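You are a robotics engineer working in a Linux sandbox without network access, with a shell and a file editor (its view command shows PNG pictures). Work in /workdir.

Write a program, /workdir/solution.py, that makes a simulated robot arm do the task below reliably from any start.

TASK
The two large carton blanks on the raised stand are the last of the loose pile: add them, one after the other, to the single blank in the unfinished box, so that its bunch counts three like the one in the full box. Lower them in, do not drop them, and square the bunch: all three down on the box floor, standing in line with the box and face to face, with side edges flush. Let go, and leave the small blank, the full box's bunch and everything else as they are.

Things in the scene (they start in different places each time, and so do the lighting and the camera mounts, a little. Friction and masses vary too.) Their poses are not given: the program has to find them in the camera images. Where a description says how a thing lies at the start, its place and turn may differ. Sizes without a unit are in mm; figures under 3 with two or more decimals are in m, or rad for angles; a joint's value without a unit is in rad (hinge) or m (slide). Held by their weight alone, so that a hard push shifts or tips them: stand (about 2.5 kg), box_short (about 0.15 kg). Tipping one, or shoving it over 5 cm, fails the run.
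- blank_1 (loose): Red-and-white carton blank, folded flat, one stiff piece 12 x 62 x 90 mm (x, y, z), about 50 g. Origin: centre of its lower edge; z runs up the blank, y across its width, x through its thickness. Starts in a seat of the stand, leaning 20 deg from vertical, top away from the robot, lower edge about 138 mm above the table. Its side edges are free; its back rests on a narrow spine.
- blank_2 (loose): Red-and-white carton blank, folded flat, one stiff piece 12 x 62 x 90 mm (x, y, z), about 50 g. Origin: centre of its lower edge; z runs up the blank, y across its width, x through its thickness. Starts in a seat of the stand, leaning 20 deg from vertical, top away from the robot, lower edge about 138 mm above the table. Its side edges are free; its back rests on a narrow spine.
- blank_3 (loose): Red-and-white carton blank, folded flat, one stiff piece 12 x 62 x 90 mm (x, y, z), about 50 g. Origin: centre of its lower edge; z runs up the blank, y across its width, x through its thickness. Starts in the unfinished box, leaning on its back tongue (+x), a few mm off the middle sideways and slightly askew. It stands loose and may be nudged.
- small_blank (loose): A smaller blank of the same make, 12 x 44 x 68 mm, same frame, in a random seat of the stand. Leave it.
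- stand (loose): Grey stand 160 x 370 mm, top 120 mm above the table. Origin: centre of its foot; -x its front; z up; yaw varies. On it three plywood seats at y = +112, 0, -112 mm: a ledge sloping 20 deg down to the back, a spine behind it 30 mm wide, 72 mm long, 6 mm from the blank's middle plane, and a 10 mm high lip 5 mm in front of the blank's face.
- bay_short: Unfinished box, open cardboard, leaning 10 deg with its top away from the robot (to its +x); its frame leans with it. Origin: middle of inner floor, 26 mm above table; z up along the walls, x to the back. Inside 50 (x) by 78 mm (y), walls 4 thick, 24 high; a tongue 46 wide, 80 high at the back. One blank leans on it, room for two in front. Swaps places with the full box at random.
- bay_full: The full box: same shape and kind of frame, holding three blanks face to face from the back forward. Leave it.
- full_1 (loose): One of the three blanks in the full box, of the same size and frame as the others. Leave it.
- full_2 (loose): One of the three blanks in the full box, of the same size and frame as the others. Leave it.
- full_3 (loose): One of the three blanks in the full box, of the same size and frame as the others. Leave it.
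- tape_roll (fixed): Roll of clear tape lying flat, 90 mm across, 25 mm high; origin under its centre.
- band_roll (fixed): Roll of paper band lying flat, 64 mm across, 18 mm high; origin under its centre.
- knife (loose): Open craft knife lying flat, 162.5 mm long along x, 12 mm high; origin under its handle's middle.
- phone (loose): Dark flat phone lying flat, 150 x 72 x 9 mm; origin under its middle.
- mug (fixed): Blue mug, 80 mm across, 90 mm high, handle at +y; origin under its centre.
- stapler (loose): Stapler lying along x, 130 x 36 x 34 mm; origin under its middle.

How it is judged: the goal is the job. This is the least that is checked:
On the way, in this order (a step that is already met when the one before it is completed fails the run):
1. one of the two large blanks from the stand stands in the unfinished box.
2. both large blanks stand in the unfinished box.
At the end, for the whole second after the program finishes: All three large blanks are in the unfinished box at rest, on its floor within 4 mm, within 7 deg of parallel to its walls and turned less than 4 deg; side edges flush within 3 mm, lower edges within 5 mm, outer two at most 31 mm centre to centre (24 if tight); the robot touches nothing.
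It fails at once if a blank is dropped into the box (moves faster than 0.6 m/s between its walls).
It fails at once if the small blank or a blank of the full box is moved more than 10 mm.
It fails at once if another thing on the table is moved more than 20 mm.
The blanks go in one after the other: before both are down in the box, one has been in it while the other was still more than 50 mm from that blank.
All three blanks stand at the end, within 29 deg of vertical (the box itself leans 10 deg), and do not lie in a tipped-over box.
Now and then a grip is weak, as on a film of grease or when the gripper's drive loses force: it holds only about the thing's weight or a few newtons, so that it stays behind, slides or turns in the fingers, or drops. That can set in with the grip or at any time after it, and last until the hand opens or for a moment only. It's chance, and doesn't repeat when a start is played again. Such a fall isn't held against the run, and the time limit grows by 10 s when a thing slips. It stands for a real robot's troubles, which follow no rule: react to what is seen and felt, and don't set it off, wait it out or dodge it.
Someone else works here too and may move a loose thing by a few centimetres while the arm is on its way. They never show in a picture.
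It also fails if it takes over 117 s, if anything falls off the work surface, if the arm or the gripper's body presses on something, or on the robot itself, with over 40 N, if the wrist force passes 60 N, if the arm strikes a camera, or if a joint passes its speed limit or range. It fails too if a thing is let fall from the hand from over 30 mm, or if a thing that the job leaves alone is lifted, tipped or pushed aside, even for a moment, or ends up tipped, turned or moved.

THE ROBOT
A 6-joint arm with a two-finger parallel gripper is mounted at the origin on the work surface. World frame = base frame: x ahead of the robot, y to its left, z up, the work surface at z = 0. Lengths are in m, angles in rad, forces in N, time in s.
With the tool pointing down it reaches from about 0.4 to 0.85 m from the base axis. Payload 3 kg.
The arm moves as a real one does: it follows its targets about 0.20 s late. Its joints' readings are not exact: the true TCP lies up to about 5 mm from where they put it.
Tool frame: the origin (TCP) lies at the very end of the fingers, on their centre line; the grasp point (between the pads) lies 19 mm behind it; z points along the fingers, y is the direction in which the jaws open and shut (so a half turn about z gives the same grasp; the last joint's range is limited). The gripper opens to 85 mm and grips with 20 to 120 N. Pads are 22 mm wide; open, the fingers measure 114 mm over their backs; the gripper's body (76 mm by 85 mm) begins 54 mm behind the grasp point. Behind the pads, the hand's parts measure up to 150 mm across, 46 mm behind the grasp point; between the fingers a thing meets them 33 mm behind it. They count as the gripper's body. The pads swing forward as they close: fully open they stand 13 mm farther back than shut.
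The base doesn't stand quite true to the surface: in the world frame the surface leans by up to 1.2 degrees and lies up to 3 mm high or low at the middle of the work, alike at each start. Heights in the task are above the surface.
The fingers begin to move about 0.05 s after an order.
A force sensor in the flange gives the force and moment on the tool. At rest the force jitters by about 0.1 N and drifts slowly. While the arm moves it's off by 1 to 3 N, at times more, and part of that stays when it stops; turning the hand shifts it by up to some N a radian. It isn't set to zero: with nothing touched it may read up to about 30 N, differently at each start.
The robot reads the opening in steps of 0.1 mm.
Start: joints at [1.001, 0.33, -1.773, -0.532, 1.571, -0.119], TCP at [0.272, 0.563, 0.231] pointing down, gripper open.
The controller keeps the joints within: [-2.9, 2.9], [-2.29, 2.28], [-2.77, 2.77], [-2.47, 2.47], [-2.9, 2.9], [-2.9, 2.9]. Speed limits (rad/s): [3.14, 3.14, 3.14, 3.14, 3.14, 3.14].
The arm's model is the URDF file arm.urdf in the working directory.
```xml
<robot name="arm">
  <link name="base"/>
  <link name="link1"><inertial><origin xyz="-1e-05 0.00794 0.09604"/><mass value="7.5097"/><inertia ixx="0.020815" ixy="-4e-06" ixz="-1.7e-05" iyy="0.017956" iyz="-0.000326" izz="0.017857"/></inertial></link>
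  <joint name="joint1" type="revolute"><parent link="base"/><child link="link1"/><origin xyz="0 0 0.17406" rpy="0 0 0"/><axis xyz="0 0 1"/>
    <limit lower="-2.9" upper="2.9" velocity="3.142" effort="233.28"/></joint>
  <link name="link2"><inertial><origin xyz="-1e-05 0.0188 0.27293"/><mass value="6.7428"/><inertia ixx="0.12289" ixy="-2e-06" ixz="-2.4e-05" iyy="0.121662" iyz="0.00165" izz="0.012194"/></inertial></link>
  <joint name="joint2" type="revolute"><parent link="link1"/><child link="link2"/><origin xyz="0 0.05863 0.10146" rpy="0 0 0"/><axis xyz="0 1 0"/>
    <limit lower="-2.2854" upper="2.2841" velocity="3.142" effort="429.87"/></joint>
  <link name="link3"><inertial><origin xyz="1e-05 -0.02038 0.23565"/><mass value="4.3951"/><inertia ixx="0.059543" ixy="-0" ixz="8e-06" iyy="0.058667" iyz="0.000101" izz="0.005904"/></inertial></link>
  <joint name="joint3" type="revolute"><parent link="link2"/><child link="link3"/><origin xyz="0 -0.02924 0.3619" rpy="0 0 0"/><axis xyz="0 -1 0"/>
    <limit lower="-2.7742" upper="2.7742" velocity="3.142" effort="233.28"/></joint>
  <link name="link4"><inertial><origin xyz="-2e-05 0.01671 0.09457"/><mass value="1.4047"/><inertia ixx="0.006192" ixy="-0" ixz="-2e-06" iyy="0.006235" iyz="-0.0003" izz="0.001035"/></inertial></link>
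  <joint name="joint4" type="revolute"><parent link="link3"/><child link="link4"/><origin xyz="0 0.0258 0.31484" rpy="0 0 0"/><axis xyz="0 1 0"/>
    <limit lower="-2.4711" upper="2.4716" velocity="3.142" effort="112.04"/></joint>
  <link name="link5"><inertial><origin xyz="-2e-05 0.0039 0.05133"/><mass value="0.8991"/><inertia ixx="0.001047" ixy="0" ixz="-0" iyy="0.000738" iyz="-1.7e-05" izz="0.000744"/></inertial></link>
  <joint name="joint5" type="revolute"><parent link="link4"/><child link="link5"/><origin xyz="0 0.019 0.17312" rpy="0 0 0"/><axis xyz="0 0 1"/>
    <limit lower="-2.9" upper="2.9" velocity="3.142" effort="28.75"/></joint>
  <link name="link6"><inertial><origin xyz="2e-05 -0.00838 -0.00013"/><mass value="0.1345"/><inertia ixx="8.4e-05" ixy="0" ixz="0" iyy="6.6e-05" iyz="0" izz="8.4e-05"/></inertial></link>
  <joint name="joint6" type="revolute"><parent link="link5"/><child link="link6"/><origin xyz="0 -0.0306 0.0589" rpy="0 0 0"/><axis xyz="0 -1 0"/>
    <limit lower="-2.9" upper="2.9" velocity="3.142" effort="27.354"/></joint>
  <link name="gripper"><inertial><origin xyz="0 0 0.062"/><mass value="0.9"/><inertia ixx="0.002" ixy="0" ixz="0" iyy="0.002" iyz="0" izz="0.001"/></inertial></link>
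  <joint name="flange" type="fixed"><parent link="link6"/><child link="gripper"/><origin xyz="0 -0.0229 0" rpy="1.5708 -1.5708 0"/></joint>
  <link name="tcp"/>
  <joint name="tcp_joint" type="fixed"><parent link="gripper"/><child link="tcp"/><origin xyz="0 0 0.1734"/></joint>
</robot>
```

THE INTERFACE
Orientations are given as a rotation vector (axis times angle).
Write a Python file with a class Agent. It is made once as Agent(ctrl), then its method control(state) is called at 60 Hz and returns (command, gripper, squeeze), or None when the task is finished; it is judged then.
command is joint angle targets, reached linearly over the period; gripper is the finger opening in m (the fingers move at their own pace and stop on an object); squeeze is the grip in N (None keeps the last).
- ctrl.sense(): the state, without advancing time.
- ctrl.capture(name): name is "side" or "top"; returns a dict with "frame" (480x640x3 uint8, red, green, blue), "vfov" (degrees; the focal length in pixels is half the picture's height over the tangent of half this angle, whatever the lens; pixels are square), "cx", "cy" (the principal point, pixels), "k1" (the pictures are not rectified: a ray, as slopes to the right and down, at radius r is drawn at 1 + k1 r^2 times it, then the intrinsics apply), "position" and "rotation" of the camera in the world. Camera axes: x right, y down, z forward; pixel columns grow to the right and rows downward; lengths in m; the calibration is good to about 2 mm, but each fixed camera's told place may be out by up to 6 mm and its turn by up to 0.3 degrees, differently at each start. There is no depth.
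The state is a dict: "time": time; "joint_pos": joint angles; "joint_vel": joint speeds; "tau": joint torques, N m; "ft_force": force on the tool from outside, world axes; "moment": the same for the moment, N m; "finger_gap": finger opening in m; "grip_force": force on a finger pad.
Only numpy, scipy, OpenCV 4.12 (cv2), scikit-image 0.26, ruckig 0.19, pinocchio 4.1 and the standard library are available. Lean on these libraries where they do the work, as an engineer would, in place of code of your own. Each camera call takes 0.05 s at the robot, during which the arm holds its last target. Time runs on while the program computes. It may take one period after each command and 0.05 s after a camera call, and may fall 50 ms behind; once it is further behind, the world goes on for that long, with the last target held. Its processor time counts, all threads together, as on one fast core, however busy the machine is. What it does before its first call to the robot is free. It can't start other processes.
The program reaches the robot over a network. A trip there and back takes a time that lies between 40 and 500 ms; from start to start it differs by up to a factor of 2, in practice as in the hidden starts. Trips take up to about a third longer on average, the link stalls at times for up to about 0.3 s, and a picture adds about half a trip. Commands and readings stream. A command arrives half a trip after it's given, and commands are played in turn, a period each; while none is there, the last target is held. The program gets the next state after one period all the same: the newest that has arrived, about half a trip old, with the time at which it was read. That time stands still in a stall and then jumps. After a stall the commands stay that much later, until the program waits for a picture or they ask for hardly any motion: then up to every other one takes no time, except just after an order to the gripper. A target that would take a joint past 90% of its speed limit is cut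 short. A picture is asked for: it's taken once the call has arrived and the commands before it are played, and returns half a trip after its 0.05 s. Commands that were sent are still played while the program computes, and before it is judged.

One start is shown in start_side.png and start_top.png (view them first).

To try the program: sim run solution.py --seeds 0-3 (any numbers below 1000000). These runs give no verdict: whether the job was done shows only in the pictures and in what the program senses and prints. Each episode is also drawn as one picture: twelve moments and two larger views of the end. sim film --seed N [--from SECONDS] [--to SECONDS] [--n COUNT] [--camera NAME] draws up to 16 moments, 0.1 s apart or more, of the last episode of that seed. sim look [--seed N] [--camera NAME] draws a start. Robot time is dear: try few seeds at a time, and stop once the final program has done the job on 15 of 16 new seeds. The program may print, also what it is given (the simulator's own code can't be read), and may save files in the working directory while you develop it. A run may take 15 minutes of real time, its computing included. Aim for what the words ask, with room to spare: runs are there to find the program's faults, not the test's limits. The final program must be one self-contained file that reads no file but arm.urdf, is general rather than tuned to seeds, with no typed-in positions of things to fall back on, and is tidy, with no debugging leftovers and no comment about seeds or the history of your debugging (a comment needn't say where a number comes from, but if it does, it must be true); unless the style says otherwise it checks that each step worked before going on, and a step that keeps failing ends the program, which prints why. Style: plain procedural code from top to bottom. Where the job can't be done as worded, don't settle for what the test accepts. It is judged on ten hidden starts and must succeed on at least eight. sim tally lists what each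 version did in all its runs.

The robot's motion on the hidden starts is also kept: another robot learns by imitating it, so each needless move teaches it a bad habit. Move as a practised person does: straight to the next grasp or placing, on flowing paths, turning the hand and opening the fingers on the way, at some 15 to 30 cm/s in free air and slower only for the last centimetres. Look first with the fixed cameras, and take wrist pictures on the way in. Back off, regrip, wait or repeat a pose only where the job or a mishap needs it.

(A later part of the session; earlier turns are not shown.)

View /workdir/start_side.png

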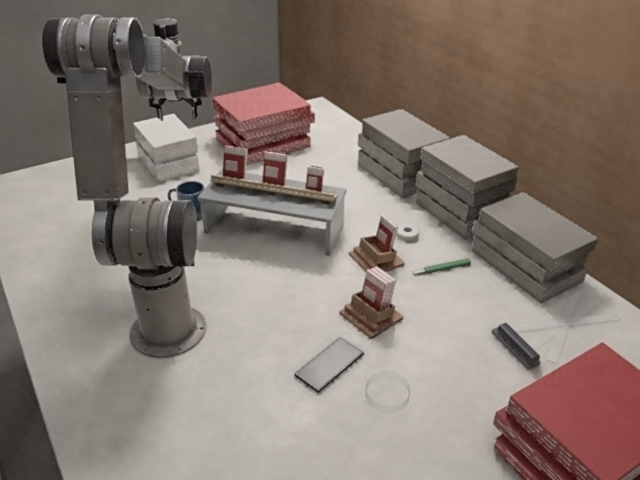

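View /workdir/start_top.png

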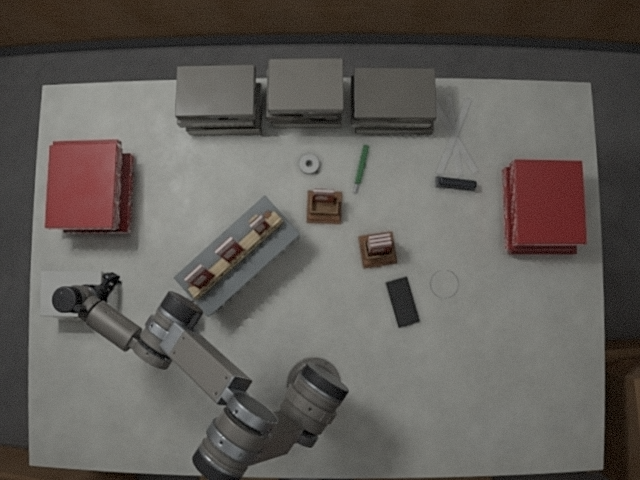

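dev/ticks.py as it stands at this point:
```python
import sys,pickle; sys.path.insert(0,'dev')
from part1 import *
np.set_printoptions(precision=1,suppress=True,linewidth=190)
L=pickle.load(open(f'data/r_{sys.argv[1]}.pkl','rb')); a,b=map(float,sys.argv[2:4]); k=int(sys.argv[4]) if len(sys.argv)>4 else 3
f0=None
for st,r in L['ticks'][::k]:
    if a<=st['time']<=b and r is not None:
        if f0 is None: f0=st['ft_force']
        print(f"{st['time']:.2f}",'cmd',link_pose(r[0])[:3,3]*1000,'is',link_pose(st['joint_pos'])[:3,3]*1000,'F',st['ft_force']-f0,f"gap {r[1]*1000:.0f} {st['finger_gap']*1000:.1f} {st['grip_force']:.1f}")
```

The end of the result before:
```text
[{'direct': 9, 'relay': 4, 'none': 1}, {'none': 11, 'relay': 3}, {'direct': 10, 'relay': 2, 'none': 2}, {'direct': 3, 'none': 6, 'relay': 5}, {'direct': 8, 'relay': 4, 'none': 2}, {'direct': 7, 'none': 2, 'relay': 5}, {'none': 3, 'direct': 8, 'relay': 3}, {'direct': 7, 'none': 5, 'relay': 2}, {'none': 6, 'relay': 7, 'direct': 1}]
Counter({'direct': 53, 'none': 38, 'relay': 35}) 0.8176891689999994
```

```bash
cd /workdir; cat dev/part1.py dev/part2.py dev/shim.py dev/inject.py > try.py; sim run try.py --seeds 0,6,9
```

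```text
seed 0: ran (18.22 s, 4.97 s of it while the program computed)
  peaks (forces smoothed over 0.04 s; joint_speed as a share of its limit): {'wrist_N': 10.93, 'joint_speed': 0.2}
  printed:
    4.4 fetch 0.92 [-0.9  0.8 49.7 -0.1 -0.1  0.2] stand [ 13.8 361.2  40.5] box [-23.4 -18.6 -16.6]
    The left blank is not in the hand: looking for it.
    13.4 fallen [[0.9, 0.97], [0.91, 0.21], [0.55, 0.5], [0.92, 0.37]] [ 479.2  291.5    8.  -177.6    0.3   90.9]
    The left blank lies on its print, and can only be stood up with that to the other side.
    Stopped: the left blank lies where I cannot pick it up.
    weak ticks 2 of 118
    data/r_32713.pkl
seed 6: ran (41.4 s, 4.84 s of it while the program computed)
  peaks (forces smoothed over 0.04 s; joint_speed as a share of its limit): {'wrist_N': 14.3, 'joint_speed': 0.21}
  printed:
    5.0 fetch 0.98 [ 0.2  0.9 48.4  0.2  0.2  0.6] stand [ 11.  218.8  16.6] box [  42.2 -355.7    0.7]
    The left blank is not in the hand: looking for it.
    11.2 fetch 0.98 [-1.1  1.1 48.7 -0.7 -0.3  1.9] stand [ 10.8 219.1  16.6] box [  42.2 -355.2    0.7]
    17.7 held 0.94 slip [ 1.1  0.  -0.6  0.  -0.8  0. ] bay [ -4.9   4.6 110.9  -0.   -0.7  -0.2]
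    22.1 lowered touch [ 8.1  3.1 -0.1 -0.  -0.  -0. ] hand [-0.1 -0.  -0.7 -0.  -0.7  0.1] box [  41.8 -355.4    0.8]
    25.7 fetch 0.97 [-0.1 -1.5 49.8 -0.2 -0.1  0.2] stand [ 10.  219.3  16.6] box [  41.7 -355.3    0.8]
    31.3 held 0.93 slip [ 3.2  0.   1.   0.1 -1.8 -0.1] bay [-15.2   4.  110.9   0.   -1.6  -1. ]
    35.6 lowered touch [-4.  -0.2 -0.2 -0.  -0.  -0. ] hand [-1.7 -0.1  0.5 -0.  -1.4 -0.1] box [  42.9 -355.3    1.6]
    39.3 end back blank [17.7  1.7  0.2 -0.   0.5 -0.8]
    39.3 end left blank [ 6.1  1.7 -0.1  0.   0.8 -0.8]
    39.3 end right blank [-3.7  0.9 -0.1  0.  -0.7 -0.8]
    box [  43.4 -355.7   -0.3   -0.1   -0.1    1.9]
    Bunch: 61.8 mm wide between the pads; in the picture 22.3 mm from the first blank to the last, lean 0.8 deg, turn 0.8 deg.
    Done.
    weak ticks 48 of 966
    data/r_34749.pkl
seed 9: ran (24.94 s, 5.59 s of it while the program computed)
  peaks (forces smoothed over 0.04 s; joint_speed as a share of its limit): {'wrist_N': 43.01, 'joint_speed': 0.38}
  printed:
    4.3 fetch 0.94 [-1.3  2.6 47.3 -0.3 -0.1  0.3] stand [ 26.  313.1  36.3] box [40.5 -5.8 -9. ]
    The left blank is not in the hand: looking for it.
    12.3 fallen [[0.98, 0.98], [0.97, -0.32], [0.67, 0.69], [0.65, -0.19]] [362.2 146.3   8.8   1.5  -1.5 163.5]
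    regrasp [  9.3   0.   45.  180.  -90.    0. ] [399.7  15.9   7.    0.4   0.   -0. ] [ 0.2 -0.4 -2.2 -0.2  1.6 -2.7] [-0.2 -0.4 -2.2 -0.2  1.6 -0.1] 0.08015215942497944
    seated bump [  -0.5  119.6   50.8 -163.5    1.6   -0.3]
    Stopped: the left blank lies where I cannot pick it up.
    weak ticks 2 of 148
    data/r_32019.pkl
seed 0 drawn, picture: /workdir/pics/film_42_0.png
seed 6 drawn, picture: /workdir/pics/film_42_6.png
seed 9 drawn, picture: /workdir/pics/film_42_9.png
3 run
```

```bash
cd /workdir; python dev/ticks.py 32019 19 25 5; OPENBLAS_NUM_THREADS=1 python dev/ov.py 32019 "fallen,seated bump"
```

View /tmp/ov.png

```text
19.01 cmd [363.1 146.1 183.2] is [361.4 150.6 242.4] F [0. 0. 0.] gap 76 76.0 0.0
19.09 cmd [363.3 146.2 171.5] is [361.5 150.6 230.8] F [ 1.3 -0.3 -0. ] gap 76 76.0 0.0
19.18 cmd [363.4 146.2 159.8] is [361.7 150.6 219.1] F [ 0.  -1.1 -0.1] gap 76 76.0 0.0
19.25 cmd [363.5 146.3 148.1] is [361.9 150.7 208.5] F [ 0.6 -0.8 -1.2] gap 76 76.0 0.0
19.34 cmd [363.7 146.3 136.4] is [362.1 150.7 195.7] F [2.  0.2 0.6] gap 76 76.0 0.0
19.43 cmd [363.8 146.4 124.7] is [362.2 150.7 184. ] F [ 1.1 -0.2  0.5] gap 76 76.0 0.0
19.51 cmd [363.9 146.4 113. ] is [362.4 150.8 172.2] F [ 1.9  0.3 -0.4] gap 76 76.0 0.0
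19.58 cmd [364.  146.5 101.3] is [362.5 150.8 161.7] F [ 0.9 -1.   0.2] gap 76 76.0 0.0
19.67 cmd [364.1 146.5  89.6] is [362.7 150.8 150. ] F [ 0.6 -0.1 -0.1] gap 76 76.0 0.0
19.76 cmd [364.2 146.6  78. ] is [362.9 150.9 137.2] F [ 1.2 -0.4  1.1] gap 76 76.0 0.0
19.83 cmd [364.2 146.6  66.7] is [363.  150.9 126.7] F [1.1 0.3 0. ] gap 76 76.0 0.0
19.93 cmd [364.1 146.6  57.5] is [363.2 150.9 113.8] F [ 1.1 -0.2  0.2] gap 76 76.0 0.0
19.98 cmd [363.9 146.6  51.8] is [363.3 150.9 105.7] F [0.7 0.1 0.3] gap 76 76.0 0.0
20.09 cmd [363.8 146.5  49.7] is [363.4 151.   90.6] F [ 1.  -0.2 -0.5] gap 76 76.0 0.0
20.17 cmd [363.8 146.5  49.4] is [363.5 151.   80.3] F [ 2.3 -0.1  0.1] gap 76 76.0 0.0
20.24 cmd [363.8 146.5  49.4] is [363.4 151.   70.8] F [ 2.1 -0.1 -0.7] gap 76 76.0 0.0
20.34 cmd [363.8 146.5  49.4] is [363.1 150.9  60.6] F [ 1.1 -0.2 -1.4] gap 76 76.0 0.0
20.42 cmd [363.8 146.5  49.4] is [362.8 150.8  55.7] F [0.5 0.6 0.3] gap 76 76.0 0.0
20.49 cmd [363.8 146.5  49.4] is [362.6 150.7  52.7] F [ 1.  -0.6 -0.1] gap 76 76.0 0.0
21.07 cmd [363.8 146.5  49. ] is [363.8 146.7  49.4] F [ 1.4 -0.3 -0.2] gap 76 76.0 0.0
21.15 cmd [363.8 146.5  45.9] is [363.8 146.7  49.4] F [ 1.2  0.  -0.4] gap 76 76.0 0.0
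21.24 cmd [363.7 146.3  38.1] is [363.8 146.6  49.4] F [ 1.  -0.1 -0.5] gap 76 76.0 0.0
21.30 cmd [363.4 146.   27.1] is [363.8 146.6  49.4] F [ 1.2  0.2 -0.3] gap 76 76.0 0.0
21.41 cmd [363.  145.7  16.1] is [363.9 146.6  49.1] F [ 1.2  0.4 -0.2] gap 76 76.0 0.0
21.49 cmd [362.6 145.5   7.6] is [364.1 146.6  47.6] F [1.2 0.1 0.1] gap 76 76.0 0.0
21.57 cmd [362.3 145.4   2.1] is [364.2 146.4  43.3] F [ 1.  -0.8  0.3] gap 76 76.0 0.0
21.65 cmd [362.2 145.3  -1. ] is [364.  146.   36.6] F [ 0.2  0.6 -0.6] gap 76 76.0 0.0
21.73 cmd [362.1 145.3  -2.4] is [363.7 145.4  27.4] F [ 0.8 -0.1 -0.7] gap 76 76.0 0.0
21.82 cmd [362.1 145.3  -2.6] is [362.5 144.7  17.2] F [ 1.9 -0.1  0.1] gap 76 76.0 0.0
21.91 cmd [362.1 145.3  -2.6] is [360.9 144.    9.4] F [ 0.8  0.  -0.3] gap 76 76.0 0.0
21.99 cmd [362.1 145.3  -2.6] is [359.4 143.6   3.6] F [ 1.1 -0.3 -0.2] gap 45 76.0 0.0
22.07 cmd [362.1 145.3  -2.6] is [358.5 143.3   0.2] F [ 0.6 -0.6 -0.2] gap 45 76.0 0.0
22.14 cmd [362.1 145.3  -2.6] is [359.3 143.5  -1.4] F [ 1.2 -0.1 -0.4] gap 45 76.0 0.0
22.23 cmd [362.1 145.3  -2.6] is [360.2 144.2  -2.2] F [ 1.1 -0.2 -0.6] gap 45 76.0 0.0
22.32 cmd [362.1 145.3  -2.6] is [361.6 146.9  -1.6] F [-6.2 14.8 28.9] gap 45 64.5 14.7
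22.39 cmd [362.1 145.3  -2.6] is [362.1 148.3  -1.1] F [-9.3 14.3 34.7] gap 45 61.7 27.3
22.49 cmd [362.1 145.3  -2.6] is [362.1 148.3  -1.1] F [-12.2  13.3  35.2] gap 45 61.7 27.4
22.57 cmd [362.1 145.3  -2.1] is [362.1 148.3  -1.1] F [-13.5  13.3  36.5] gap 45 61.7 27.8
22.64 cmd [362.2 145.3  -0.6] is [362.1 148.3  -1.1] F [-13.5  13.3  36.8] gap 45 61.7 27.9
22.73 cmd [362.2 145.3   2.4] is [362.1 148.3  -1.1] F [-14.2  12.9  37.7] gap 45 61.7 28.0
22.82 cmd [362.2 145.3   6.3] is [362.1 148.3  -1.1] F [-14.3  13.2  37.7] gap 45 61.7 28.0
22.91 cmd [362.2 145.3  10.4] is [362.1 148.3  -1.1] F [-14.2  12.9  37.3] gap 45 61.7 28.0
22.98 cmd [362.3 145.3  14.6] is [362.1 148.3  -1.1] F [-13.7  13.6  32.9] gap 45 61.7 27.0
23.07 cmd [362.1 148.7  -3.8] is [362.3 147.2  -0.5] F [ 1.  -0.1 -0.4] gap 85 61.5 21.8
23.16 cmd [362.1 148.7  -3.8] is [362.9 146.4   2. ] F [ 0.7 -0.9 -2.1] gap 85 61.5 21.9
23.23 cmd [362.1 148.7  -3.8] is [364.  146.4   5.6] F [ 0.2  0.  -1.3] gap 85 61.4 22.9
23.32 cmd [362.1 148.7  -3.8] is [364.3 146.3   9.1] F [1.5 0.2 2.2] gap 85 64.1 0.0
23.41 cmd [362.1 148.7  -3.8] is [363.3 146.1   5.4] F [1.1 0.1 0.1] gap 85 76.7 0.0
```

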